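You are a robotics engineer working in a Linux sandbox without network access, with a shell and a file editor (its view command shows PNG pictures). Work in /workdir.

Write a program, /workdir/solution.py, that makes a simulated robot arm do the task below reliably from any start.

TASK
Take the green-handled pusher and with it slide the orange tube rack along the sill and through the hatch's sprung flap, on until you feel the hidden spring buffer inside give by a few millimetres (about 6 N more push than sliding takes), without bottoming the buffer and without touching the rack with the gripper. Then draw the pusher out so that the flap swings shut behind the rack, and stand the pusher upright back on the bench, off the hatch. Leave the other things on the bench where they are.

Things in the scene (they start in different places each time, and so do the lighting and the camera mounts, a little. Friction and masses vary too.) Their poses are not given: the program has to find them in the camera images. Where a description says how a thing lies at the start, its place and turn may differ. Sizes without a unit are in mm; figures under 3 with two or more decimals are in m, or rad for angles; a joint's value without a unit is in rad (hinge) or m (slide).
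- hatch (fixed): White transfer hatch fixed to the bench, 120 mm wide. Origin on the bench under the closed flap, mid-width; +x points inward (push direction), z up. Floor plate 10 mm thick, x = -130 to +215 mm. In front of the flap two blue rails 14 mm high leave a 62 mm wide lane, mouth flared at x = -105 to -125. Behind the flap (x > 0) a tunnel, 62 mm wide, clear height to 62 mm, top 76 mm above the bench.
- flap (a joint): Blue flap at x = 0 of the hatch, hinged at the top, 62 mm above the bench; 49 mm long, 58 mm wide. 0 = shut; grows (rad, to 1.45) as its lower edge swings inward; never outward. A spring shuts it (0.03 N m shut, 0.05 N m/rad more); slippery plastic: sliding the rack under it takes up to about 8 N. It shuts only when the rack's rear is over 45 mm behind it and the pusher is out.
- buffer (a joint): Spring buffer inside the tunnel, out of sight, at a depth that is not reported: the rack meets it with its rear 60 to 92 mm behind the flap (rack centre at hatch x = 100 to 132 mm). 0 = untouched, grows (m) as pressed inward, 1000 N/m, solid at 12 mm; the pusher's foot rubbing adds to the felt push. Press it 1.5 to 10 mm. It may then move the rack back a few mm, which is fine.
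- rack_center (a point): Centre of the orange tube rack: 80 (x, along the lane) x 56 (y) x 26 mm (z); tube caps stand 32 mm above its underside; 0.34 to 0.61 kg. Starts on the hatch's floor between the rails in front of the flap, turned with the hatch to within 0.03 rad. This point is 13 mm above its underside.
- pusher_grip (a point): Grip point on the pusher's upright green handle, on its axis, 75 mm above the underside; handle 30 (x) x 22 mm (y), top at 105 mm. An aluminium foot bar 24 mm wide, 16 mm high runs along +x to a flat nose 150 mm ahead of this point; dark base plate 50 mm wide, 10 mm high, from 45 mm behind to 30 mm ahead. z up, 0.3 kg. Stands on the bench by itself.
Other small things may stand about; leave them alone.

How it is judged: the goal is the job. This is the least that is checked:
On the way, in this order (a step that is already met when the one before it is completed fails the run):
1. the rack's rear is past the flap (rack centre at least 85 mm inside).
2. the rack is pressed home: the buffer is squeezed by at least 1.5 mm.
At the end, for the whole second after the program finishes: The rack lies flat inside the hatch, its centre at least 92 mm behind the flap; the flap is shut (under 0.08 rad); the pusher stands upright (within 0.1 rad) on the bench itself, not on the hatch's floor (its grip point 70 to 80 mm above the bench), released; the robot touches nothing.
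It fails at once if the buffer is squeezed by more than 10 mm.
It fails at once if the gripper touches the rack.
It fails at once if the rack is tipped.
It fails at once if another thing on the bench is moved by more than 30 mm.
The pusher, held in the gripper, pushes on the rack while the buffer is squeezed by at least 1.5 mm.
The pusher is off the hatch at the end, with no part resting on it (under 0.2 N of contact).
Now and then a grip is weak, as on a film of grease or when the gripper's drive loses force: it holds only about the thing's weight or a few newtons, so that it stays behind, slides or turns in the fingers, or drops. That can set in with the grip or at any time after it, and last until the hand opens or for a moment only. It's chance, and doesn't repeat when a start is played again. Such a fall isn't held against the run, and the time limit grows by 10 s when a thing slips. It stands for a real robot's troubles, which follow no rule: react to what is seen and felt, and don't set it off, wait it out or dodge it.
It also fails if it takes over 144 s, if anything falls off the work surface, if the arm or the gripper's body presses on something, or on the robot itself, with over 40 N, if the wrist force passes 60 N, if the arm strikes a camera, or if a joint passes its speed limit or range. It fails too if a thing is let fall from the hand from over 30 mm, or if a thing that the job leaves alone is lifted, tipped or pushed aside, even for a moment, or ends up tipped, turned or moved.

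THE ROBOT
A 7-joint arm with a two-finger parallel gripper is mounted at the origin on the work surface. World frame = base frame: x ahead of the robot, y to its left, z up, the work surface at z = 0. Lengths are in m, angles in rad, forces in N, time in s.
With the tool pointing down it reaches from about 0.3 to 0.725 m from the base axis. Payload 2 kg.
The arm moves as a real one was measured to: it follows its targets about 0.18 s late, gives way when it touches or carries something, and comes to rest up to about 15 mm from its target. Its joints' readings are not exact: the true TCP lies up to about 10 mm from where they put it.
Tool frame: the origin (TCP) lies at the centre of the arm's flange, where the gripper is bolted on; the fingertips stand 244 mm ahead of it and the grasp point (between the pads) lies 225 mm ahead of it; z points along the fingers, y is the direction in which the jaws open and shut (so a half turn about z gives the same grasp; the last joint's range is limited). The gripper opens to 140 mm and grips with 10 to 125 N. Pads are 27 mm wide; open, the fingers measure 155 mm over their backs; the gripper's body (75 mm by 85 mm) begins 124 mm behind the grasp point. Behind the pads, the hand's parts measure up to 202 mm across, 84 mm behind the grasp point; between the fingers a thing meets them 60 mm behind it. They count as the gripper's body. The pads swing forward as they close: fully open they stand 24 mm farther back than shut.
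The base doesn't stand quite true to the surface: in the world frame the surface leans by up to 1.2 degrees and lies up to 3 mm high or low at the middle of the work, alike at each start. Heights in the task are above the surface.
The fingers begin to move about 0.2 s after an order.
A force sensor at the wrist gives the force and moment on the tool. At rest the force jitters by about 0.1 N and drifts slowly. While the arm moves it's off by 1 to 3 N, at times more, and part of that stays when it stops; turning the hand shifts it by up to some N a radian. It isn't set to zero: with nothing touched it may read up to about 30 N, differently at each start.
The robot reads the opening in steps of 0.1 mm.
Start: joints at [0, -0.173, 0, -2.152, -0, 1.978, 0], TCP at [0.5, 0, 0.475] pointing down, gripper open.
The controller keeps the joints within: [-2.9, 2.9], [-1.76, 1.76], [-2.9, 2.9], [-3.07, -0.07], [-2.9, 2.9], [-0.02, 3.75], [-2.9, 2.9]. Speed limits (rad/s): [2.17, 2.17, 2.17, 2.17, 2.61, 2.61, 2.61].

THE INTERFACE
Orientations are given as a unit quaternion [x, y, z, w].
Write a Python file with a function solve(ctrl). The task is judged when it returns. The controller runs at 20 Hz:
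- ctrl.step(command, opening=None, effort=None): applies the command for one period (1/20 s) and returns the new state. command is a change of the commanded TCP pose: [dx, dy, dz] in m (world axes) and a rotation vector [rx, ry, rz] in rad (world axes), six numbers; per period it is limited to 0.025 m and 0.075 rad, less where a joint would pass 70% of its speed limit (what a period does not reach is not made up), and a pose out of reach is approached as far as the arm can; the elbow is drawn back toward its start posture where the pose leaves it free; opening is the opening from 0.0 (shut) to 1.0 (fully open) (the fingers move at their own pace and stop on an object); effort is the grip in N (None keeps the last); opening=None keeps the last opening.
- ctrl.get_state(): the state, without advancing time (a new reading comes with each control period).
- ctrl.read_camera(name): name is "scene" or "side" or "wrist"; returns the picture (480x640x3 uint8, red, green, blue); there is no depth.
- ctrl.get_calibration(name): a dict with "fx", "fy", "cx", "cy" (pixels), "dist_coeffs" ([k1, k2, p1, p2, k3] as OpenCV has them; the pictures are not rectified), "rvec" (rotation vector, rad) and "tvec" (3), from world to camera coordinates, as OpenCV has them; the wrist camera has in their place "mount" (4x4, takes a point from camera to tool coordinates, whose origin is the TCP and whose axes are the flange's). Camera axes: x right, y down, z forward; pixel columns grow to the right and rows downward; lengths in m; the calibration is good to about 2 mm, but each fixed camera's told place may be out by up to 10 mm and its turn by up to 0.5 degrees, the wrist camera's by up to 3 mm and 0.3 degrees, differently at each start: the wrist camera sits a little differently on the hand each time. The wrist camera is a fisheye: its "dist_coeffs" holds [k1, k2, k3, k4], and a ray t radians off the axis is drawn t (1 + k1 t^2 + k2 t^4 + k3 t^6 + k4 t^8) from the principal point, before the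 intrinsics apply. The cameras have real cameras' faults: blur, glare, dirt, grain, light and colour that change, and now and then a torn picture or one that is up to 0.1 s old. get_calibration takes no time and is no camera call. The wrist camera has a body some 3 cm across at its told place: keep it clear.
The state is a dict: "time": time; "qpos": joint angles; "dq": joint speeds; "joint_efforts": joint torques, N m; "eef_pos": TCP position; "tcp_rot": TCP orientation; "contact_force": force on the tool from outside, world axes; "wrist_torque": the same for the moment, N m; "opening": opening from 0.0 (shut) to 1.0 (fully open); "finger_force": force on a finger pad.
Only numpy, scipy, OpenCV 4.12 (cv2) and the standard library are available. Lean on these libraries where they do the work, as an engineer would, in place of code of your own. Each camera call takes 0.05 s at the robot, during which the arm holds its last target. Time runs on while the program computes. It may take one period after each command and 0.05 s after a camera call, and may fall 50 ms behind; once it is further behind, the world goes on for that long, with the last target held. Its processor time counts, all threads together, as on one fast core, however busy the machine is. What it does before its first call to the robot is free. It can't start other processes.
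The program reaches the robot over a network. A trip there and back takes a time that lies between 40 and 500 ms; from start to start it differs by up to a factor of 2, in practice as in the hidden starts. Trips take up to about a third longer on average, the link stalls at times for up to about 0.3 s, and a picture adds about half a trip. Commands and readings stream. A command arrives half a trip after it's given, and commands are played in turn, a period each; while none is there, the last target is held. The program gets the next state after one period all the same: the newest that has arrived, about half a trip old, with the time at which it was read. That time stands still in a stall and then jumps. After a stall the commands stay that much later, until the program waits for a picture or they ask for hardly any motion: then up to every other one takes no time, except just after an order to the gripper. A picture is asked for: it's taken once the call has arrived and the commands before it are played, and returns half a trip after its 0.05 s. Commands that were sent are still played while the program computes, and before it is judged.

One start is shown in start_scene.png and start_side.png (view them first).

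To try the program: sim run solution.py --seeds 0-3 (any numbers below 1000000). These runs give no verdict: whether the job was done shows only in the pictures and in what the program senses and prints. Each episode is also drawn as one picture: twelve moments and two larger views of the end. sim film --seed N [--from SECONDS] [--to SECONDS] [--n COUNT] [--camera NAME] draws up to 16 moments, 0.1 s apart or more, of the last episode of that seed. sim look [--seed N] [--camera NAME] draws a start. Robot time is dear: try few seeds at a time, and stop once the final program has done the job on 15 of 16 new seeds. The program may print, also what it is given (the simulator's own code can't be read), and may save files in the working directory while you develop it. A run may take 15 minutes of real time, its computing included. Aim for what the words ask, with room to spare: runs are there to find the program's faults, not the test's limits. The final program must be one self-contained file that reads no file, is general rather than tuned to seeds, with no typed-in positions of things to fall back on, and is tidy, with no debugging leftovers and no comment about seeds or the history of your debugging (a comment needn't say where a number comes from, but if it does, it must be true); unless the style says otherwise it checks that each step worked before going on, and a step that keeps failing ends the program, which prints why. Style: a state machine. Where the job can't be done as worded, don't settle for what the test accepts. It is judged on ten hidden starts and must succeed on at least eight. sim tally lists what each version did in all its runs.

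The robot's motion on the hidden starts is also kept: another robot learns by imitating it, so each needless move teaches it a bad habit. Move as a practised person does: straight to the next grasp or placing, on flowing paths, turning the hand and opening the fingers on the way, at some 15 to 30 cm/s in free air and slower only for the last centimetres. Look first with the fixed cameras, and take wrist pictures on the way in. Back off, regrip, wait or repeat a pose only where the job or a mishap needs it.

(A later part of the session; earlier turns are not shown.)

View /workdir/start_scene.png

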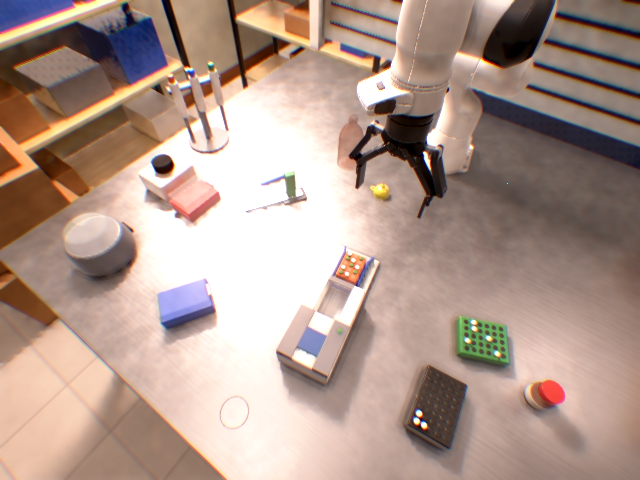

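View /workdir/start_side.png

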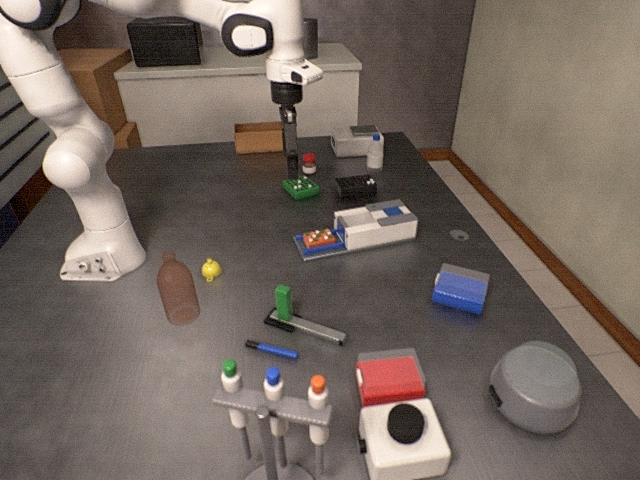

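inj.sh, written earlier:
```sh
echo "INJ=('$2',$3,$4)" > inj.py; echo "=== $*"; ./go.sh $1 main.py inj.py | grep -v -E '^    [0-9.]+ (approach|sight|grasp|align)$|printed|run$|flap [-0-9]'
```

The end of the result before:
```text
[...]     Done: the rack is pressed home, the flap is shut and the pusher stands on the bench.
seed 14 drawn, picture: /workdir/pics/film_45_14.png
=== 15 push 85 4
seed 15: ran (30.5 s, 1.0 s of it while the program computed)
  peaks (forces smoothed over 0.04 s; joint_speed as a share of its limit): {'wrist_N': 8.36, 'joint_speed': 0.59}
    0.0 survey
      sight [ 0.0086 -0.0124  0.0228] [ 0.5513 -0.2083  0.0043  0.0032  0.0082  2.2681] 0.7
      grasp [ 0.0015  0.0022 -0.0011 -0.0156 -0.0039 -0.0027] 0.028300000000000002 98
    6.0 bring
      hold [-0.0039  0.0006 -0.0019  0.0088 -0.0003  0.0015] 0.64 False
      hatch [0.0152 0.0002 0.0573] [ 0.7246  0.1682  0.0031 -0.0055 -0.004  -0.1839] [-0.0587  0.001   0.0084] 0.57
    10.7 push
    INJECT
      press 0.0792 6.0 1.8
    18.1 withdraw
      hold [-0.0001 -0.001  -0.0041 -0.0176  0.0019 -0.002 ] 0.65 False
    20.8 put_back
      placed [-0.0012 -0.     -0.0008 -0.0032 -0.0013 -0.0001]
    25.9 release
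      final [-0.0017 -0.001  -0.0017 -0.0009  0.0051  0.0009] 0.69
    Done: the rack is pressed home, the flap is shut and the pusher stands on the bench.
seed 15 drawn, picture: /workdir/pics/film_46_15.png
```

```bash
cd /workdir; cp data/s12.pkl data/s8012.pkl; python3 -c "
import off,cv2
log,pics,N=off.load(12)
print([p[0] for p in pics])
off.sheet([pics[i][2][...,::-1] for i in (3,4,-1,-3,-2)],3)"; sim film --seed 12 --from 7.3 --to 8.8 --n 12 --camera side
```

View /workdir/t.png

View /workdir/pics/film_45_14.png

```text
['scene', 'side', 'wrist', 'scene', 'side', 'wrist', 'scene', 'side', 'wrist', 'scene', 'side', 'wrist', 'scene', 'side', 'wrist', 'scene', 'side', 'wrist']
picture: /workdir/pics/part_0_12.png
```

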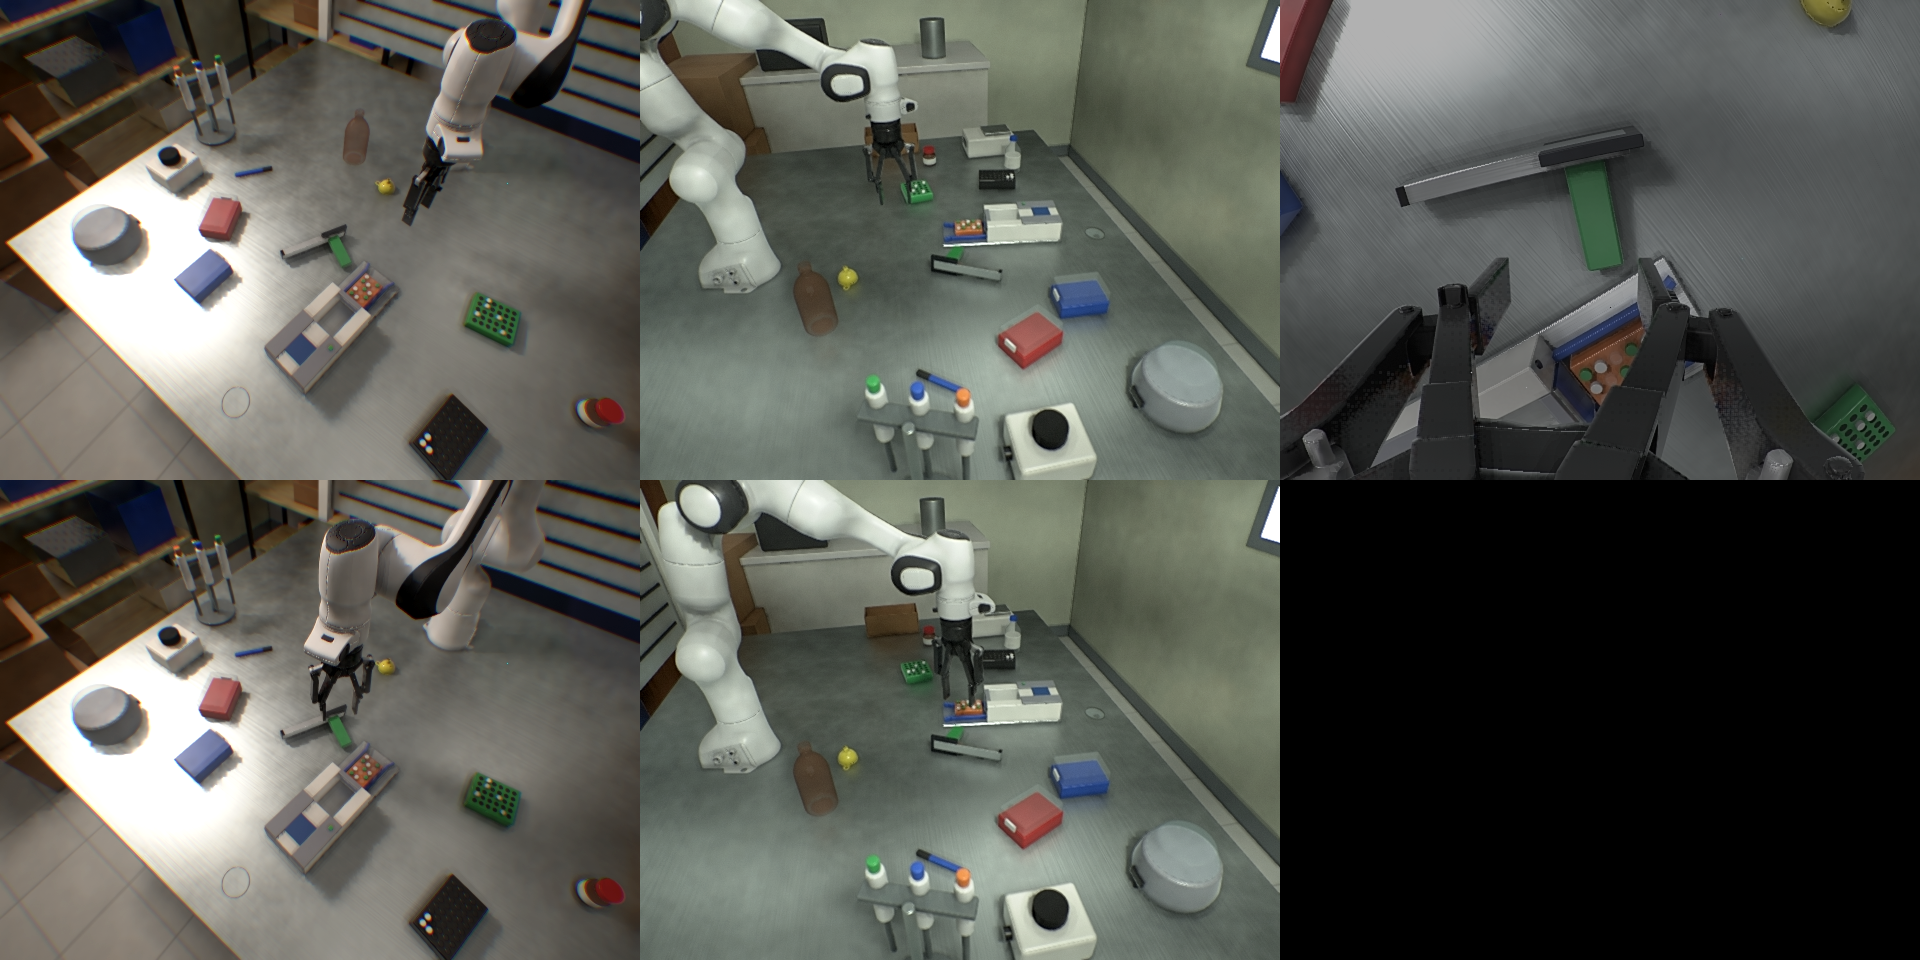

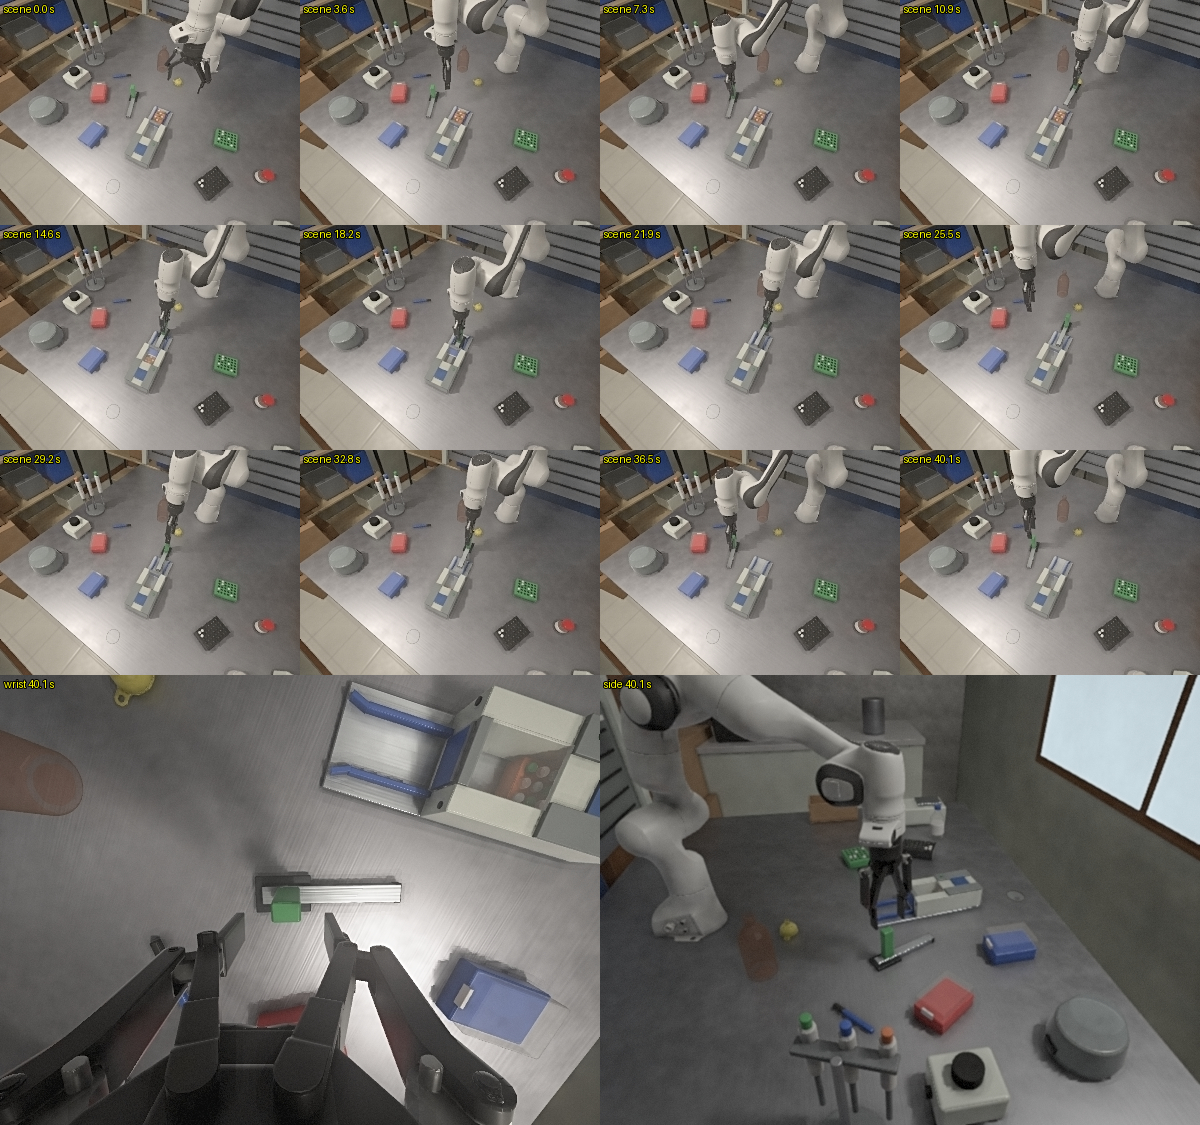

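```bash
cd /workdir; python3 - <<'E'
s=open('main.py').read()
a=s.index("def common_peak");b=s.index("# ---------------------------------------------------------------- measuring")
s=s[:a]+'''def common_peak(scores):
    """The best spot in one stack of plans per camera, allowing for the cameras' disagreement.

    Returns the mean score there, the layer, and each camera's own idea of the spot.
    """
    slack = 3
    kernel = np.ones((2 * slack + 1,) * 2)
    total = np.mean([[cv2.dilate(plan, kernel) + 0.01 * plan for plan in stack] for stack in scores], axis=0)
    layer, row, column = np.unravel_index(total.argmax(), total.shape)
    near = np.zeros(total.shape[1:], np.uint8)
    cv2.circle(near, (column, row), 2 * slack, 1, -1)
    cells = np.array([cv2.minMaxLoc(stack[layer], near)[3] for stack in scores])
    return total.max(), layer, PLAN_CORNER + PLAN_CELL * cells


def likeness(plan, half_length, inner, outer):
    """Normalised correlation of a plan with a pair of stripes (sizes in mm) at each of PATTERN_YAWS."""
    x, y = np.meshgrid(*[np.arange(-17, 18) * PLAN_CELL / MM] * 2)
    plan = np.tanh(plan.clip(0) / 0.15)
    energy = cv2.boxFilter(plan ** 2, -1, x.shape, normalize=False) + 5
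    layers = []
    for yaw in PATTERN_YAWS:
        along, across = np.abs(x * np.cos(yaw) + y * np.sin(yaw)), np.abs(y * np.cos(yaw) - x * np.sin(yaw))
        pattern = ((along < half_length) & (inner <= across) & (across < outer)).astype(np.float32)
        layers.append(cv2.filter2D(plan, -1, pattern).clip(0) / np.sqrt(energy * pattern.sum()))
    return np.array(layers)


def agreed_pose(shape, views, spots, attitudes):
    """Picks the attitude whose edges show best at the cameras' spots, and fits it in each picture.

    Returns the fits' mean, weighted by how well they fit, and the mean score.
    """
    origins = [pose((*spot, 0)) for spot in spots]
    attitude = max(attitudes, key=lambda attitude: sum(edge_score(shape, view, origin @ attitude)
                                                       for view, origin in zip(views, origins)))
    vertical = np.abs(attitude[2, :3])
    slack = 1e-4 + np.r_[0.01 * (1 - vertical), 0.08 * vertical]
    fits = [fit(shape, view, origin @ attitude, slack, (4, 3, 2)) for view, origin in zip(views, origins)]
    scores = np.array([edge_score(shape, view, place) for view, place in zip(views, fits)])
    change = np.average([difference(place, fits[0]) for place in fits], axis=0, weights=scores ** 3 + 1e-9)
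    return moved(fits[0], change), scores.mean()


def turned(attitude, yaws):
    return [level_pose((0, 0, 0), yaw) @ attitude for yaw in yaws]


def find_standing_pusher(views):
    """Looks for a slim green post, then for the foot's heading. Returns the pose, or None, and the score."""
    posts = []
    for view in views:
        slices = [cv2.morphologyEx(cv2.GaussianBlur(view.plan(GREEN, z * MM), (0, 0), 1.5),
                                   cv2.MORPH_TOPHAT, np.ones((13, 13))) for z in (25, 45, 65, 85, 100)]
        posts.append([np.tanh(np.min(slices, axis=0) / 0.12)])
    score, _, spots = common_peak(posts)
    if score < 0.3:
        return None, 0.0
    return agreed_pose(PUSHER_OUTLINE, views, spots, turned(pose(), np.radians(np.arange(0, 360, 5))))


def find_fallen_pusher(views):
    """Looks for a green bar lying on the bench, then for the foot. Returns the pose, or None, and the score."""
    score, layer, spots = common_peak([likeness(view.plan(GREEN, 22 * MM), 45, 0, 16) for view in views])
    if score < 0.35:
        return None, 0.0
    yaws = PATTERN_YAWS[layer] + np.pi / 2 + EITHER_WAY
    lying = [pose((0, 0, 17 * MM), (side * FALLEN_ROLL, 0, 0)) @ pose((0, 0, -60 * MM)) for side in (-1, 1)]
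    return agreed_pose(PUSHER_OUTLINE, views, spots, turned(lying[0], yaws) + turned(lying[1], yaws))


def find_hatch(views):
    """Looks for the orange rack between blue rails, then for the hatch around it. None if there is none."""
    score, layer, spots = common_peak([np.sqrt(likeness(view.plan(ORANGE, 30 * MM), 40, 0, 28)
                                               * likeness(view.plan(BLUE, 20 * MM), 55, 29, 41)) for view in views])
    if score < 0.35:
        return None
    return agreed_pose(HATCH, views, spots, turned(pose((-RACK_START[0, 3], 0, 0)), PATTERN_YAWS[layer] + EITHER_WAY))[0]


'''+s[b:]
s=s.replace("search with the fixed cameras\n\n","search with the fixed cameras\n\nPATTERN_YAWS = np.radians(np.arange(0, 180, 15))\nEITHER_WAY = np.radians(np.r_[-15:16:3, 165:196:3])  # headings to try around a pattern's yaw\n\n")
s=s.replace("HANDLE, FOOT = Shape(PUSHER_BOXES[:1]), Shape(PUSHER_BOXES[1:2])","FOOT = Shape(PUSHER_BOXES[1:2])\nFALLEN_ROLL = 1.72  # of the pusher lying on its base plate's edge and its handle's tip")
s=s.replace("[level_pose(place[:3, 3], yaw_of(place) + turn) for","[moved(place, (0, 0, 0, 0, 0, turn)) for")
a=s.index("        self.pusher = find_pusher(views)");b=s.index("        if self.home is None:\n            turn")
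s=s[:a]+'''        self.pusher, score = find_standing_pusher(views)
        if self.home is None:
            self.hatch = find_hatch(views)
        else:
            fallen, fallen_score = find_fallen_pusher(views)
            print('  standing/fallen', score, fallen_score)  #D
            if fallen_score > score:
                self.pusher = fallen
        if self.pusher is None or self.hatch is None:
            return self.after("the fixed cameras do not show both the pusher and the hatch", self.survey)
'''+s[b:]
s=s.replace("        self.arm.move((raised(self.pusher @ inv(self.seat), ABOVE_HANDLE), FAST))","""        handle = apply(self.pusher, (0, 0, GRASP_HEIGHT))
        self.arm.move((level_pose((*handle[:2], ABOVE_HANDLE), yaw_of(self.pusher)) @ inv(self.seat), FAST))""")
s=s.replace('''            self.home = seen
        return self.grasp
''','''            self.home = seen
        return self.grasp if tilt_of(seen) < np.pi / 4 else self.after("the pusher lies on its side", self.stand_up)
''')
s=s.replace('''    # Geometry
''','''    def stand_up(self):
        """Takes the fallen pusher's handle with the hand aslant and tips it up over its base plate's edge."""
        arm, side = self.arm, np.sign(self.pusher[2, 1])
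        slant = pose((0, 8 * side * MM, GRASP_HEIGHT), (-1.1 * side, 0, 0)) @ pose((0, 0, -GRASP_HEIGHT))
        self.held = self.seat @ inv(slant)
        arm.follow(self.pusher_path((raised(self.pusher, 50 * MM), FAST), (self.pusher, 0.05)))
        arm.set_fingers(0, GRIP_FORCE)
        if arm.wait_for(self.grip_is_firm):
            edge = pose((0, -25 * side * MM, 0))
            pivot = level_pose((self.pusher @ edge)[:3, 3], yaw_of(self.pusher))
            arc = [pivot @ pose((0, 0, 3 * MM), (roll * side, 0, 0)) @ inv(edge) for roll in np.linspace(1.5, 0.15, 6)]
            arm.follow(self.pusher_path(*[(place, 0.1) for place in arc]))
            self.pusher = pivot @ inv(edge)
        self.open_fingers()
        arm.move((raised(arm.target, 40 * MM), LIFT_SPEED))
        return self.approach

    # Geometry
''')
s=s.replace("            count = int(max(norm(change[:3]) / speed, norm(change[3:]) / TURN_RATE) / PERIOD) + 1","            duration = max(norm(change[:3]) / speed, norm(change[3:5]) / TILT_RATE, abs(change[5]) / TURN_RATE)\n            count = int(duration / PERIOD) + 1")
s=s.replace("FAST, LIFT_SPEED, TURN_RATE = 0.25, 0.2, 1.15  # m/s and rad/s in free air","FAST, LIFT_SPEED = 0.25, 0.2  # m/s in free air\nTURN_RATE, TILT_RATE = 1.15, 0.5  # rad/s")
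s=s.replace('''        self.forces.extend([self.state["contact_force"]] * self.forces.maxlen)
''','''        self.forces.extend([self.state["contact_force"]] * self.forces.maxlen)
        gap = difference(self.commanded, self.tool)
        if norm(gap[:3]) > 0.04 or norm(gap[3:]) > 0.12:  # the controller has cut some commands short
            print('RESYNC', gap)  #D
            self.commanded, self.trim = self.tool, np.zeros(6)
''')
s=s.replace("A slip or a jam leads to let_go, and from there through a new grasp to where the job had got.","A slip or a jam leads to let_go, to stand_up if the pusher has fallen over, and through a new\n    grasp back to where the job had got.")
open('main.py','w').write(s)
E
cat > t3.py <<'E'
exec(open('main.py').read()); import off
np.set_printoptions(precision=3,suppress=True,linewidth=160)
for s,d in off.starts():
    V=[View(*d[n]) for n in ('scene','side')];p,sc=find_standing_pusher(V)
    print(s,to_vector(p)[[0,1,5]],'%.2f %.2f'%(sc,find_fallen_pusher(V)[1]),to_vector(find_hatch(V))[[0,1,5]])
for s in (8012,14,9003):
  log,pics,N=off.load(s);V=[View(p[2],p[3],off.tool_of(p[4])) for p in pics]
  for i in range(2,len(pics)):
    if pics[i][0]=='scene':
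        a,b=find_standing_pusher(V[i:i+2]),find_fallen_pusher(V[i:i+2]);print(s,a[1],b[1],to_vector(b[0]))
        if s==8012: m=measure_pusher(V[-1],b[0],True);print('   ',to_vector(m[0]),m[1])
E
OMP_NUM_THREADS=1 python3 t3.py
```

```text
0 [ 0.475 -0.373 -1.034] 0.84 0.39 [ 0.639 -0.01  -0.257]
1 [ 0.603 -0.223  2.163] 0.82 0.41 [0.721 0.035 0.155]
2 [ 0.509 -0.172 -2.405] 0.77 0.20 [ 0.7   -0.053 -0.171]
3 [ 0.526 -0.166 -1.605] 0.87 0.27 [0.626 0.039 0.015]
4 [ 0.567 -0.249  2.723] 0.83 0.42 [ 0.71  -0.002 -0.185]
5 [ 0.46  -0.201  1.373] 0.84 0.29 [ 0.708  0.189 -0.084]
6 [ 0.364 -0.236 -0.324] 0.79 0.27 [ 0.649 -0.039 -0.097]
7 [ 0.452 -0.175  0.755] 0.89 0.26 [ 0.685  0.014 -0.14 ]
8 [ 0.532 -0.391  0.69 ] 0.68 0.35 [0.704 0.097 0.095]
9 [ 0.562 -0.334  1.521] 0.79 0.39 [0.647 0.074 0.095]
10 [ 0.504 -0.189  0.833] 0.80 0.39 [ 0.68   0.074 -0.183]
11 [ 0.396 -0.184 -0.009] 0.74 0.39 [ 0.671 -0.058 -0.194]
12 [ 0.556 -0.26  -0.312] 0.83 0.42 [ 0.665  0.036 -0.145]
13 [ 0.495 -0.353  0.193] 0.77 0.26 [ 0.709  0.034 -0.118]
14 [ 0.53  -0.267  0.428] 0.87 0.36 [ 0.628 -0.049  0.134]
15 [ 0.543 -0.196  2.246] 0.84 0.40 [ 0.709  0.168 -0.239]
16 [ 0.567 -0.167 -3.015] 0.67 0.35 [ 0.648  0.02  -0.071]
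17 [ 0.374 -0.224 -1.299] 0.76 0.40 [ 0.674 -0.111 -0.064]
18 [ 0.589 -0.2    0.204] 0.82 0.35 [ 0.69   0.041 -0.208]
19 [ 0.417 -0.38   0.69 ] 0.85 0.40 [ 0.707  0.097 -0.198]
20 [ 0.531 -0.261 -2.527] 0.64 0.35 [ 0.671 -0.088 -0.019]
21 [ 0.516 -0.23  -0.675] 0.81 0.47 [ 0.621 -0.072 -0.172]
22 [ 0.468 -0.283  1.177] 0.84 0.37 [ 0.692 -0.07   0.043]
23 [ 0.478 -0.145 -2.123] 0.87 0.30 [ 0.688  0.028 -0.182]
8012 0.34251025 0.78637516 [ 0.522 -0.123  0.027 -1.72   0.007 -0.493]
    [ 0.529 -0.134  0.014 -1.608 -0.019 -0.513] 0.7686565
8012 0.3637684 0.7874682 [ 0.521 -0.122  0.026 -1.72   0.006 -0.494]
    [ 0.53  -0.134  0.013 -1.61  -0.025 -0.512] 0.76753867
8012 0.3474557 0.78782594 [ 0.521 -0.122  0.026 -1.72   0.006 -0.493]
    [ 0.529 -0.134  0.023 -1.596  0.042 -0.512] 0.76092434
8012 0.36497116 0.780215 [ 0.521 -0.122  0.026 -1.72   0.006 -0.495]
    [ 0.529 -0.134  0.022 -1.596  0.04  -0.512] 0.76146245
8012 0.35347173 0.7793535 [ 0.521 -0.122  0.026 -1.72   0.006 -0.496]
    [ 0.529 -0.134  0.022 -1.596  0.042 -0.512] 0.7608243
14 0.824651 0.31785947 [ 0.299 -0.153  0.026 -1.72  -0.004  0.507]
9003 0.8271705 0.41058233 [ 0.629 -0.199  0.026 -1.72   0.     2.34 ]
```

```bash
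cd /workdir; python3 - <<'E'
s=open('main.py').read()
s=s.replace("FALLEN_ROLL = 1.72  # of the pusher lying on its base plate's edge and its handle's tip","FALLEN_ROLL = 1.63  # of the pusher lying on its side").replace("pose((0, 0, 17 * MM), (side * FALLEN","pose((0, 0, 20 * MM), (side * FALLEN")
s=s.replace("        slant = pose(","        self.pusher[2, 3] = max(self.pusher[2, 3], self.home[2, 3] + 23 * MM)  # keeps the fingertips off the bench\n        slant = pose(")
s=s.replace("(-1.1 * side, 0, 0)","(-side, 0, 0)")
open('main.py','w').write(s)
E
bash inj.sh 12 bring 18 8; bash inj.sh 18 bring 34 8; bash inj.sh 16 put_back 25 8
```

```text
=== 12 bring 18 8
seed 12: ran (55.98 s, 2.03 s of it while the program computed)
  peaks (forces smoothed over 0.04 s; joint_speed as a share of its limit): {'wrist_N': 5.57, 'joint_speed': 0.58}
    0.0 survey
      sight [ 0.0085 -0.0121  0.0088] [ 0.564  -0.2723  0.0035 -0.0174  0.0043 -0.3029] 0.78
      grasp [-0.0033 -0.0043 -0.0001  0.0006  0.0025  0.0032] 0.0284 98
    6.3 bring
    INJECT
    8.4 s: the pusher slipped in the fingers.
    8.4 let_go
    9.3 survey
      standing/fallen 0.3390621 0.7835598
      sight [ 0.0094 -0.0123 -0.0113] [ 0.5324 -0.1283  0.01   -1.5967 -0.059  -0.5736] 0.77
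    13.2 s: the pusher lies on its side.
    13.2 stand_up
      sight [ 0.0033  0.0002 -0.0407] [ 0.5357 -0.1281  0.026  -1.573  -0.0324 -0.6153] 0.74
    22.0 s: the pusher lies on its side.
    22.0 stand_up
      sight [-0.0001 -0.0012 -0.0323] [ 0.5356 -0.1293  0.0067 -1.5882 -0.0613 -0.6469] 0.74
    30.5 s: the pusher lies on its side.
    30.5 stand_up
      sight [ 0.0021 -0.0024  0.0142] [ 0.5377 -0.1317  0.006  -1.5874 -0.0704 -0.6327] 0.73
    39.3 s: the pusher lies on its side.
    39.3 stand_up
      sight [ 0.0028 -0.003   0.0186] [ 0.5404 -0.1347  0.0061 -1.592  -0.0737 -0.6138] 0.74
    48.0 s: the pusher lies on its side.
    48.0 stand_up
    Giving up after 6 tries at 'approach': the pusher lies on its side.
seed 12 drawn, picture: /workdir/pics/film_47_12.png
=== 18 bring 34 8
seed 18: ran (39.28 s, 1.38 s of it while the program computed)
  peaks (forces smoothed over 0.04 s; joint_speed as a share of its limit): {'wrist_N': 8.59, 'joint_speed': 0.38}
    0.0 survey
      sight [ 0.0018 -0.0227 -0.0057] [ 0.5905 -0.2231  0.0039 -0.0179  0.0091  0.1986] 0.7
      grasp [-0.0054 -0.0039  0.0006  0.      0.0023  0.0086] 0.0286 88
    6.1 bring
    INJECT
      hold [-0.0015  0.0019 -0.0027  0.0145  0.0004 -0.0038] 0.15 False
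    9.8 s: the pusher slipped in the fingers.
    9.8 let_go
    10.7 survey
      standing/fallen 0.52088696 0.17833646
      sight [ 0.0205 -0.0313 -0.14  ] [ 0.4851  0.0491  0.0173 -0.0054 -0.2507 -0.2342] 0.49
      grasp [-0.0007  0.0034  0.0015 -0.0083  0.0031 -0.0035] 0.028300000000000002 98
    16.9 bring
      hold [-0.0002  0.0065  0.0002  0.0025 -0.0011  0.0012] 0.56 False
      hatch [ 0.0087 -0.016   0.0466] [ 0.6983  0.0249  0.0051 -0.0044 -0.0039 -0.1621] [-0.0594 -0.0007  0.0166] 0.55
    19.4 push
      press 0.0928 5.9 1.8
    27.9 withdraw
      hold [-0.      0.0001  0.0003 -0.0007 -0.0003  0.0007] 0.56 False
    30.7 put_back
      placed [-0.0008  0.0001 -0.0008 -0.0083  0.0013  0.0031]
    34.8 release
      final [-0.0012 -0.0021 -0.0023 -0.0051  0.0049 -0.0096] 0.72
    Done: the rack is pressed home, the flap is shut and the pusher stands on the bench.
seed 18 drawn, picture: /workdir/pics/film_48_18.png
=== 16 put_back 25 8
seed 16: ran (38.38 s, 1.43 s of it while the program computed)
  peaks (forces smoothed over 0.04 s; joint_speed as a share of its limit): {'wrist_N': 8.05, 'joint_speed': 0.4}
    0.0 survey
      sight [-0.0007 -0.0098 -0.0103] [ 0.5666 -0.1769  0.0031  0.0081 -0.0054 -3.0269] 0.69
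      grasp [ 0.0034  0.0012  0.0006 -0.0111  0.0016 -0.0017] 0.029400000000000003 32
    6.0 bring
      hold [ 0.0015 -0.0037 -0.001   0.0022 -0.0005 -0.0017] 0.72 False
      hatch [ 0.0247 -0.0012  0.0105] [ 0.6727  0.0189  0.0006  0.0022 -0.0013 -0.059 ] [-0.0672 -0.0022 -0.0015] 0.72
    10.8 push
      press 0.0796 5.2 1.2
    18.3 withdraw
      hold [-0.0001  0.      0.      0.0001  0.0008 -0.0016] 0.71 False
    20.9 put_back
    INJECT
    23.2 s: the pusher slipped in the fingers.
    23.2 let_go
    24.0 survey
      standing/fallen 0.7144414 0.3805818
      sight [ 0.0033 -0.0078  0.0136] [ 0.497  -0.0303  0.0036 -0.0022 -0.0084 -1.1912] 0.76
      grasp [ 0.0036 -0.001  -0.0009 -0.0065 -0.0086  0.0035] 0.0285 98
    29.8 put_back
      placed [ 0.0004 -0.007  -0.0012 -0.0072 -0.0019  0.0239]
    34.0 release
      final [-0.0003 -0.0079 -0.0013  0.0007  0.0045  0.0117] 0.68
    Done: the rack is pressed home, the flap is shut and the pusher stands on the bench.
seed 16 drawn, picture: /workdir/pics/film_49_16.png
```

```bash
cd /workdir; sim film --seed 12 --from 13.5 --to 21 --n 12 --camera scene; cp $(ls -t pics/part* | head -1) f.png; python3 an.py 12 18; python3 -c "
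exec(open('main.py').read()); import off
np.set_printoptions(precision=3,suppress=True,linewidth=160)
log,pics,N=off.load(12)
for l in log[::5]:
  s=l[2]
  if 13<s['time']<21: print(s['time'],apply(off.tool_of(s),(0,0,.225)),to_vector(off.tool_of(s)@HAND)[3:],round(s['opening']*140),s['contact_force']-log[0][2]['contact_force'])
"
```

View /workdir/f.png

View /workdir/t.png

```text
picture: /workdir/pics/part_1_12.png
13.6583 [ 0.56  -0.053  0.146] [-0.003 -0.02   1.008] 70 [-0.413  0.009  0.27 ]
13.9417 [ 0.56  -0.053  0.146] [-0.003 -0.02   1.008] 70 [-0.271  0.169  0.16 ]
14.1833 [ 0.559 -0.055  0.147] [ 0.001 -0.013  1.009] 70 [ 0.003 -0.396  0.171]
14.4417 [ 0.554 -0.062  0.145] [0.002 0.049 1.006] 70 [-0.201 -0.793  0.082]
14.7 [ 0.553 -0.062  0.133] [-0.002  0.168  1.004] 70 [-0.12   0.278  0.01 ]
14.95 [ 0.555 -0.062  0.119] [-0.008  0.289  0.999] 70 [ 0.077 -0.761  0.259]
15.2083 [ 0.557 -0.064  0.104] [-0.017  0.411  0.991] 70 [0.272 0.094 0.462]
15.4083 [ 0.558 -0.066  0.091] [-0.026  0.504  0.983] 70 [-0.202  0.806  0.071]
15.6917 [ 0.563 -0.067  0.072] [-0.039  0.571  0.971] 70 [0.069 0.091 0.112]
15.9083 [ 0.563 -0.07   0.064] [-0.045  0.582  0.962] 70 [-0.455 -0.039  0.141]
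16.2 [ 0.566 -0.072  0.055] [-0.055  0.58   0.956] 70 [ 0.193 -0.42   0.719]
16.4417 [ 0.568 -0.073  0.044] [-0.061  0.579  0.954] 70 [ 0.031 -0.12   0.149]
16.7 [ 0.569 -0.074  0.035] [-0.065  0.58   0.955] 70 [ 0.077 -0.496  0.392]
16.95 [ 0.571 -0.075  0.034] [-0.071  0.581  0.954] 58 [ 0.1   -0.184  0.315]
17.2083 [ 0.572 -0.075  0.035] [-0.076  0.582  0.954] 25 [-0.545 -0.177 -0.099]
17.4083 [ 0.572 -0.075  0.035] [-0.077  0.584  0.954] 25 [-0.785  0.165 -0.199]
17.675 [ 0.572 -0.075  0.035] [-0.08   0.587  0.955] 25 [-0.684 -0.09  -0.122]
17.9583 [ 0.572 -0.075  0.035] [-0.082  0.589  0.955] 25 [-0.729  0.062 -0.   ]
18.2083 [ 0.572 -0.075  0.035] [-0.083  0.591  0.956] 25 [-0.961  0.042  0.178]
18.45 [ 0.572 -0.075  0.035] [-0.085  0.593  0.956] 25 [-0.724  0.055  0.3  ]
18.6833 [ 0.572 -0.075  0.035] [-0.086  0.596  0.956] 69 [ 0.122 -0.526  0.567]
18.9583 [ 0.572 -0.075  0.036] [-0.088  0.597  0.956] 70 [ 0.002 -0.204  0.623]
19.1917 [ 0.572 -0.075  0.036] [-0.089  0.597  0.956] 70 [0.024 0.07  0.441]
19.4333 [ 0.572 -0.074  0.036] [-0.089  0.597  0.955] 70 [-0.218 -0.15   0.307]
19.675 [ 0.57  -0.074  0.05 ] [-0.088  0.602  0.953] 70 [-0.401  0.086  0.225]
19.925 [ 0.569 -0.072  0.073] [-0.085  0.598  0.956] 70 [-0.536  0.073  1.151]
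20.1667 [ 0.569 -0.07   0.074] [-0.074  0.589  0.959] 70 [-0.141 -0.013 -0.064]
20.4583 [ 0.575 -0.068  0.089] [-0.055  0.486  0.965] 70 [-0.324 -0.199  0.802]
20.7083 [ 0.576 -0.072  0.11 ] [-0.035  0.362  0.968] 70 [-0.176 -0.428  0.22 ]
20.925 [ 0.574 -0.073  0.123] [-0.015  0.256  0.974] 70 [-0.555  0.885  0.444]
```

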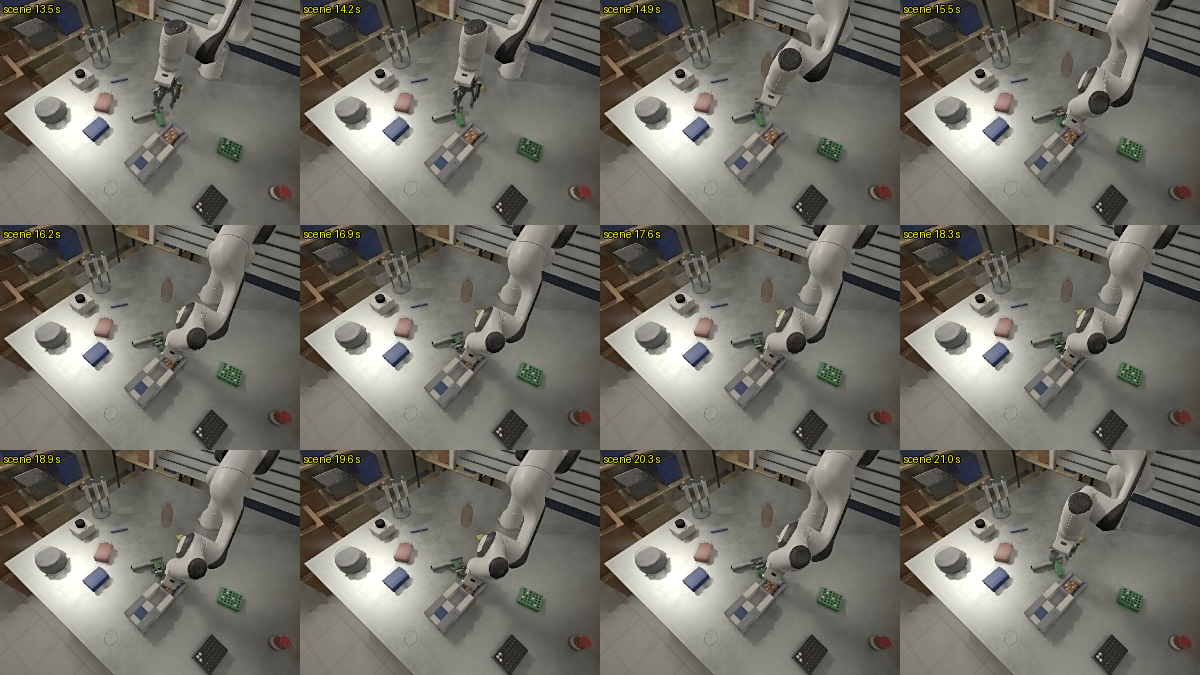

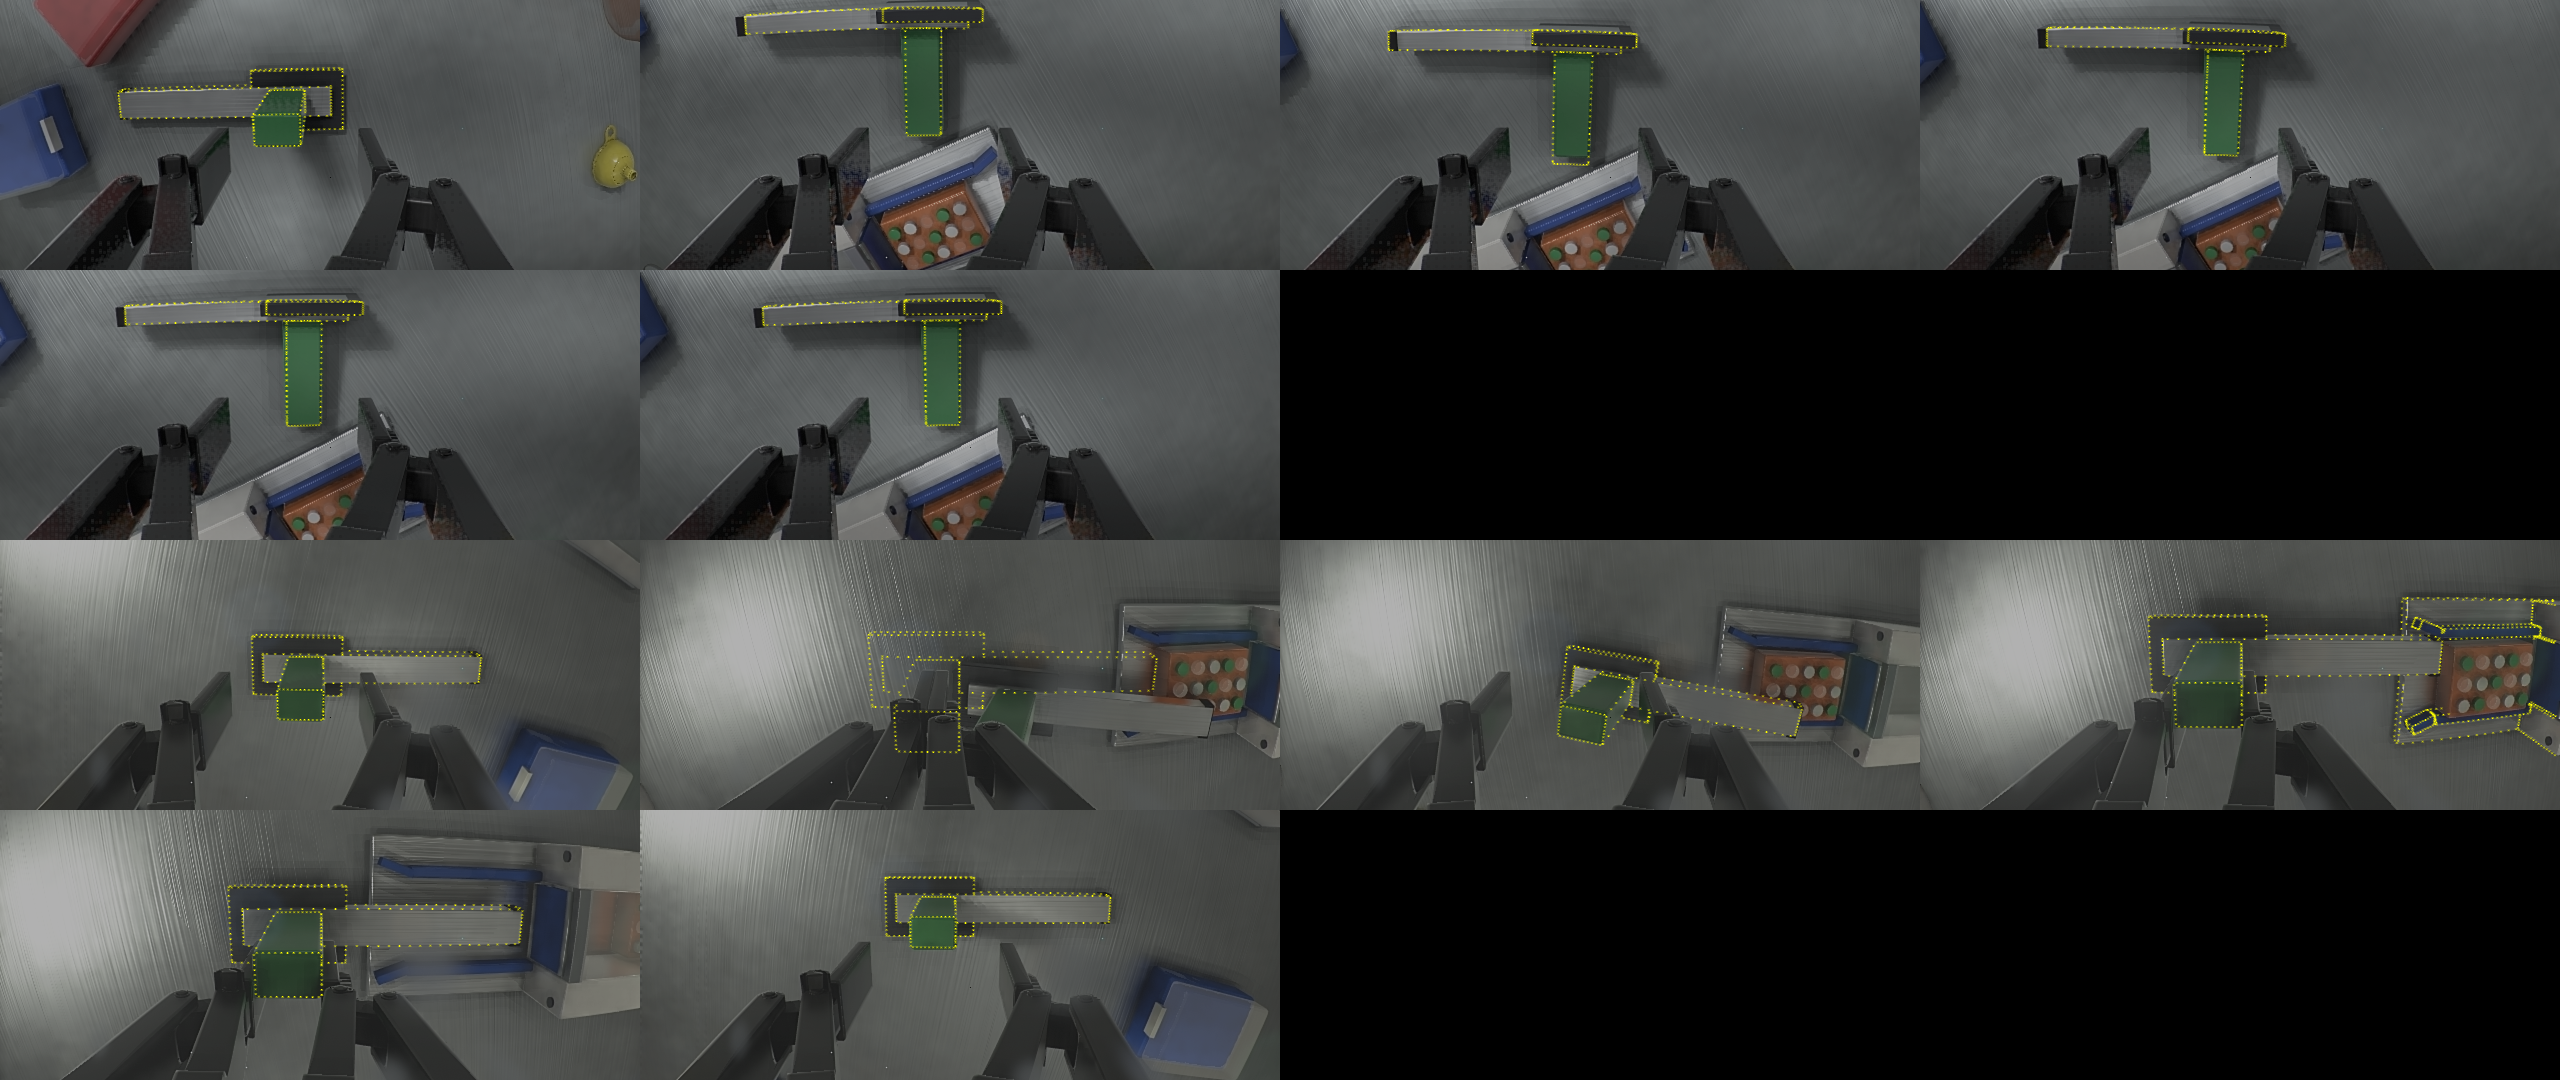

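```bash
cd /workdir; python3 - <<'E'
s=open('main.py').read()
s=s.replace('''    vertical = np.abs(attitude[2, :3])
    slack = 1e-4 + np.r_[0.01 * (1 - vertical), 0.08 * vertical]
    fits = [fit(shape, view, origin @ attitude, slack, (4, 3, 2)) for view, origin in zip(views, origins)]''','''    fits = [fit(shape, view, origin @ attitude, bench_slack(attitude), (4, 3, 2))
            for view, origin in zip(views, origins)]''')
s=s.replace('''def hatch_boxes''','''def bench_slack(place):
    """The slack for a thing that can only shift and turn on the bench."""
    vertical = np.abs(place[2, :3])
    return 1e-4 + np.r_[0.01 * (1 - vertical), 0.08 * vertical]


def hatch_boxes''')
s=s.replace("within spans along its x and y axes,","within spans along and across its heading,").replace("Tries each guess at all shifts","Tries each guess at all level shifts")
s=s.replace('''        flow = np.stack([view.project(apply(guess, edges.points + MM * axis)) - edges.pixels
                         for axis in np.eye(3)[:2]], axis=2) / MM''','''        axes = level_pose((0, 0, 0), yaw_of(guess))[:3, :2]
        flow = np.stack([view.project(apply(guess, edges.points) + MM * axis) - edges.pixels
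                         for axis in axes.T], axis=2) / MM''').replace("guess @ pose((*shifts[:, scores.argmax()], 0))","pose(axes @ shifts[:, scores.argmax()]) @ guess")
s=s.replace('''    span, pitches, tilt = (0.4''','''    if is_fallen(rough):
        guesses = search(PUSHER_OUTLINE, view, headings(rough, 0.15), (0.045, 0.045), 4)
        return best_fit(PUSHER, view, guesses, bench_slack(rough), (8, 8, 5, 3))
    span, pitches, tilt = (0.4''')
s=s.replace("def measure_pusher","def is_fallen(pusher):\n    return tilt_of(pusher) > np.pi / 4\n\n\ndef measure_pusher")
s=s.replace('''self.grasp if tilt_of(seen) < np.pi / 4 else self.after("the pusher lies on its side", self.stand_up)''','''self.after("the pusher lies on its side", self.stand_up) if is_fallen(seen) else self.grasp''')
s=s.replace("        self.pusher[2, 3] = max(self.pusher[2, 3], self.home[2, 3] + 23 * MM)  # keeps the fingertips off the bench\n","").replace("8 * side * MM","4 * side * MM")
s=s.replace("        if arm.wait_for(self.grip_is_firm):\n            edge",'''        if arm.wait_for(lambda: arm.state["finger_force"] > GRIP_FORCE / 4) and arm.width > HANDLE_WIDTH / 2:\n            edge''')
open('main.py','w').write(s)
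E
bash inj.sh 12 bring 18 8; bash inj.sh 17 withdraw 22 5; bash inj.sh 19 put_back 25 8
```

```text
=== 12 bring 18 8
seed 12: ran (49.34 s, 1.4 s of it while the program computed)
  peaks (forces smoothed over 0.04 s; joint_speed as a share of its limit): {'wrist_N': 8.88, 'joint_speed': 0.58}
    0.0 survey
      sight [ 0.0086 -0.0121  0.0089] [ 0.5641 -0.2723  0.0029 -0.0154  0.0038 -0.3029] 0.78
      grasp [-0.0031 -0.0039  0.      0.0023  0.0015  0.0021] 0.0284 98
    6.2 bring
    INJECT
    8.4 s: the pusher slipped in the fingers.
    8.4 let_go
    9.2 survey
      standing/fallen 0.3465558 0.78687954
      sight [ 0.0093 -0.0128 -0.0114] [ 0.5388 -0.1291  0.0237 -1.63    0.0032 -0.5267] 0.77
    13.2 s: the pusher lies on its side.
    13.2 stand_up
      sight [-0.0081 -0.0114  0.0174] [ 0.5174 -0.1634  0.0031 -0.0186  0.0011 -0.5093] 0.79
      grasp [-0.0042 -0.001  -0.002  -0.0076 -0.0197  0.0087] 0.029500000000000002 36
    27.3 bring
      hold [0.0026 0.0026 0.0025 0.0112 0.0016 0.0019] 0.76 False
      hatch [ 0.0141 -0.0051  0.0148] [ 0.6794  0.0308  0.0037 -0.0024 -0.0045 -0.1307] [-0.0505 -0.0022 -0.0023] 0.69
    30.7 push
      press 0.0723 5.5 1.4
    38.1 withdraw
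      hold [-0.0001 -0.0001  0.0002  0.0002  0.0012  0.0015] 0.77 False
    41.0 put_back
      placed [-0.0032 -0.0031  0.0035 -0.012   0.0064  0.0066]
    44.7 release
      final [-0.0027 -0.0025 -0.0011 -0.0038  0.007  -0.0021] 0.78
    Done: the rack is pressed home, the flap is shut and the pusher stands on the bench.
seed 12 drawn, picture: /workdir/pics/film_50_12.png
=== 17 withdraw 22 5
seed 17: ran (35.72 s, 1.22 s of it while the program computed)
  peaks (forces smoothed over 0.04 s; joint_speed as a share of its limit): {'wrist_N': 8.43, 'joint_speed': 0.32}
    0.0 survey
      sight [-0.0043 -0.0139 -0.0222] [ 0.3708 -0.236   0.0052 -0.0245 -0.0114 -1.3158] 0.73
      grasp [-0.0033  0.0017  0.0017  0.0029  0.0056 -0.007 ] 0.0286 98
    6.7 bring
      hold [ 0.0011  0.0018 -0.0008  0.0038  0.0025 -0.0029] 0.71 False
      hatch [ 0.0139 -0.0037  0.0043] [ 0.6881 -0.1157 -0.0002 -0.0069 -0.0018 -0.0618] [-0.0544 -0.0005  0.0111] 0.69
    10.3 push
      press 0.0684 5.2 0.9
    17.2 withdraw
    INJECT
      hold [ 0.0003  0.0007 -0.0135  0.0224 -0.0046 -0.0067] 0.75 False
    20.1 s: the pusher slipped in the fingers.
    20.1 let_go
      sight [ 0.0062  0.0019 -0.0031] [ 0.4949 -0.1007  0.0078 -0.0153 -0.087  -0.071 ] 0.78
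      grasp [-0.0003  0.0042  0.0023  0.0104 -0.0023 -0.0169] 0.029400000000000003 33
    24.7 withdraw
      hold [ 0.0015  0.0022 -0.0001  0.0024  0.0005 -0.0044] 0.71 False
    26.6 put_back
      placed [ 0.0045  0.0002 -0.001   0.0101 -0.0077 -0.0109]
    30.7 release
      final [ 0.0024 -0.0033 -0.0004  0.0029 -0.0042 -0.0119] 0.74
    Done: the rack is pressed home, the flap is shut and the pusher stands on the bench.
seed 17 drawn, picture: /workdir/pics/film_51_17.png
=== 19 put_back 25 8
seed 19: ran (41.19 s, 1.42 s of it while the program computed)
  peaks (forces smoothed over 0.04 s; joint_speed as a share of its limit): {'wrist_N': 8.68, 'joint_speed': 0.36}
    0.0 survey
      sight [ 0.0011 -0.0125 -0.0023] [ 0.4181 -0.3924  0.0015  0.0092  0.0191  0.6893] 0.7
      grasp [-0.0015  0.0024 -0.0017 -0.007  -0.0125 -0.0057] 0.0286 87
    7.4 bring
      hold [-0.0018  0.0017 -0.0003 -0.0017 -0.0072 -0.0037] 0.69 False
      hatch [ 0.0129 -0.0026  0.0201] [ 0.7201  0.0948  0.0026 -0.0064 -0.002  -0.1778] [-0.0623  0.0006 -0.0108] 0.62
    12.1 push
      press 0.0715 5.5 1.3
    18.9 withdraw
      hold [-0.      0.0001 -0.0004  0.0034 -0.0017 -0.0009] 0.68 False
    21.8 put_back
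    INJECT
    24.3 s: the pusher slipped in the fingers.
    24.3 let_go
    25.3 survey
      standing/fallen 0.57861346 0.28464633
      sight [ 0.0087 -0.0139 -0.0149] [ 0.4769 -0.0766  0.002  -0.0017  0.0077  0.1283] 0.72
      grasp [-0.0002 -0.0025 -0.0005  0.0013  0.0067  0.0117] 0.0286 98
    32.5 put_back
      placed [-0.0013 -0.0025  0.0011 -0.0107  0.0076  0.0039]
    36.4 release
      final [-0.0035 -0.0023 -0.001   0.0002  0.0088 -0.0001] 0.69
    Done: the rack is pressed home, the flap is shut and the pusher stands on the bench.
seed 19 drawn, picture: /workdir/pics/film_52_19.png
```

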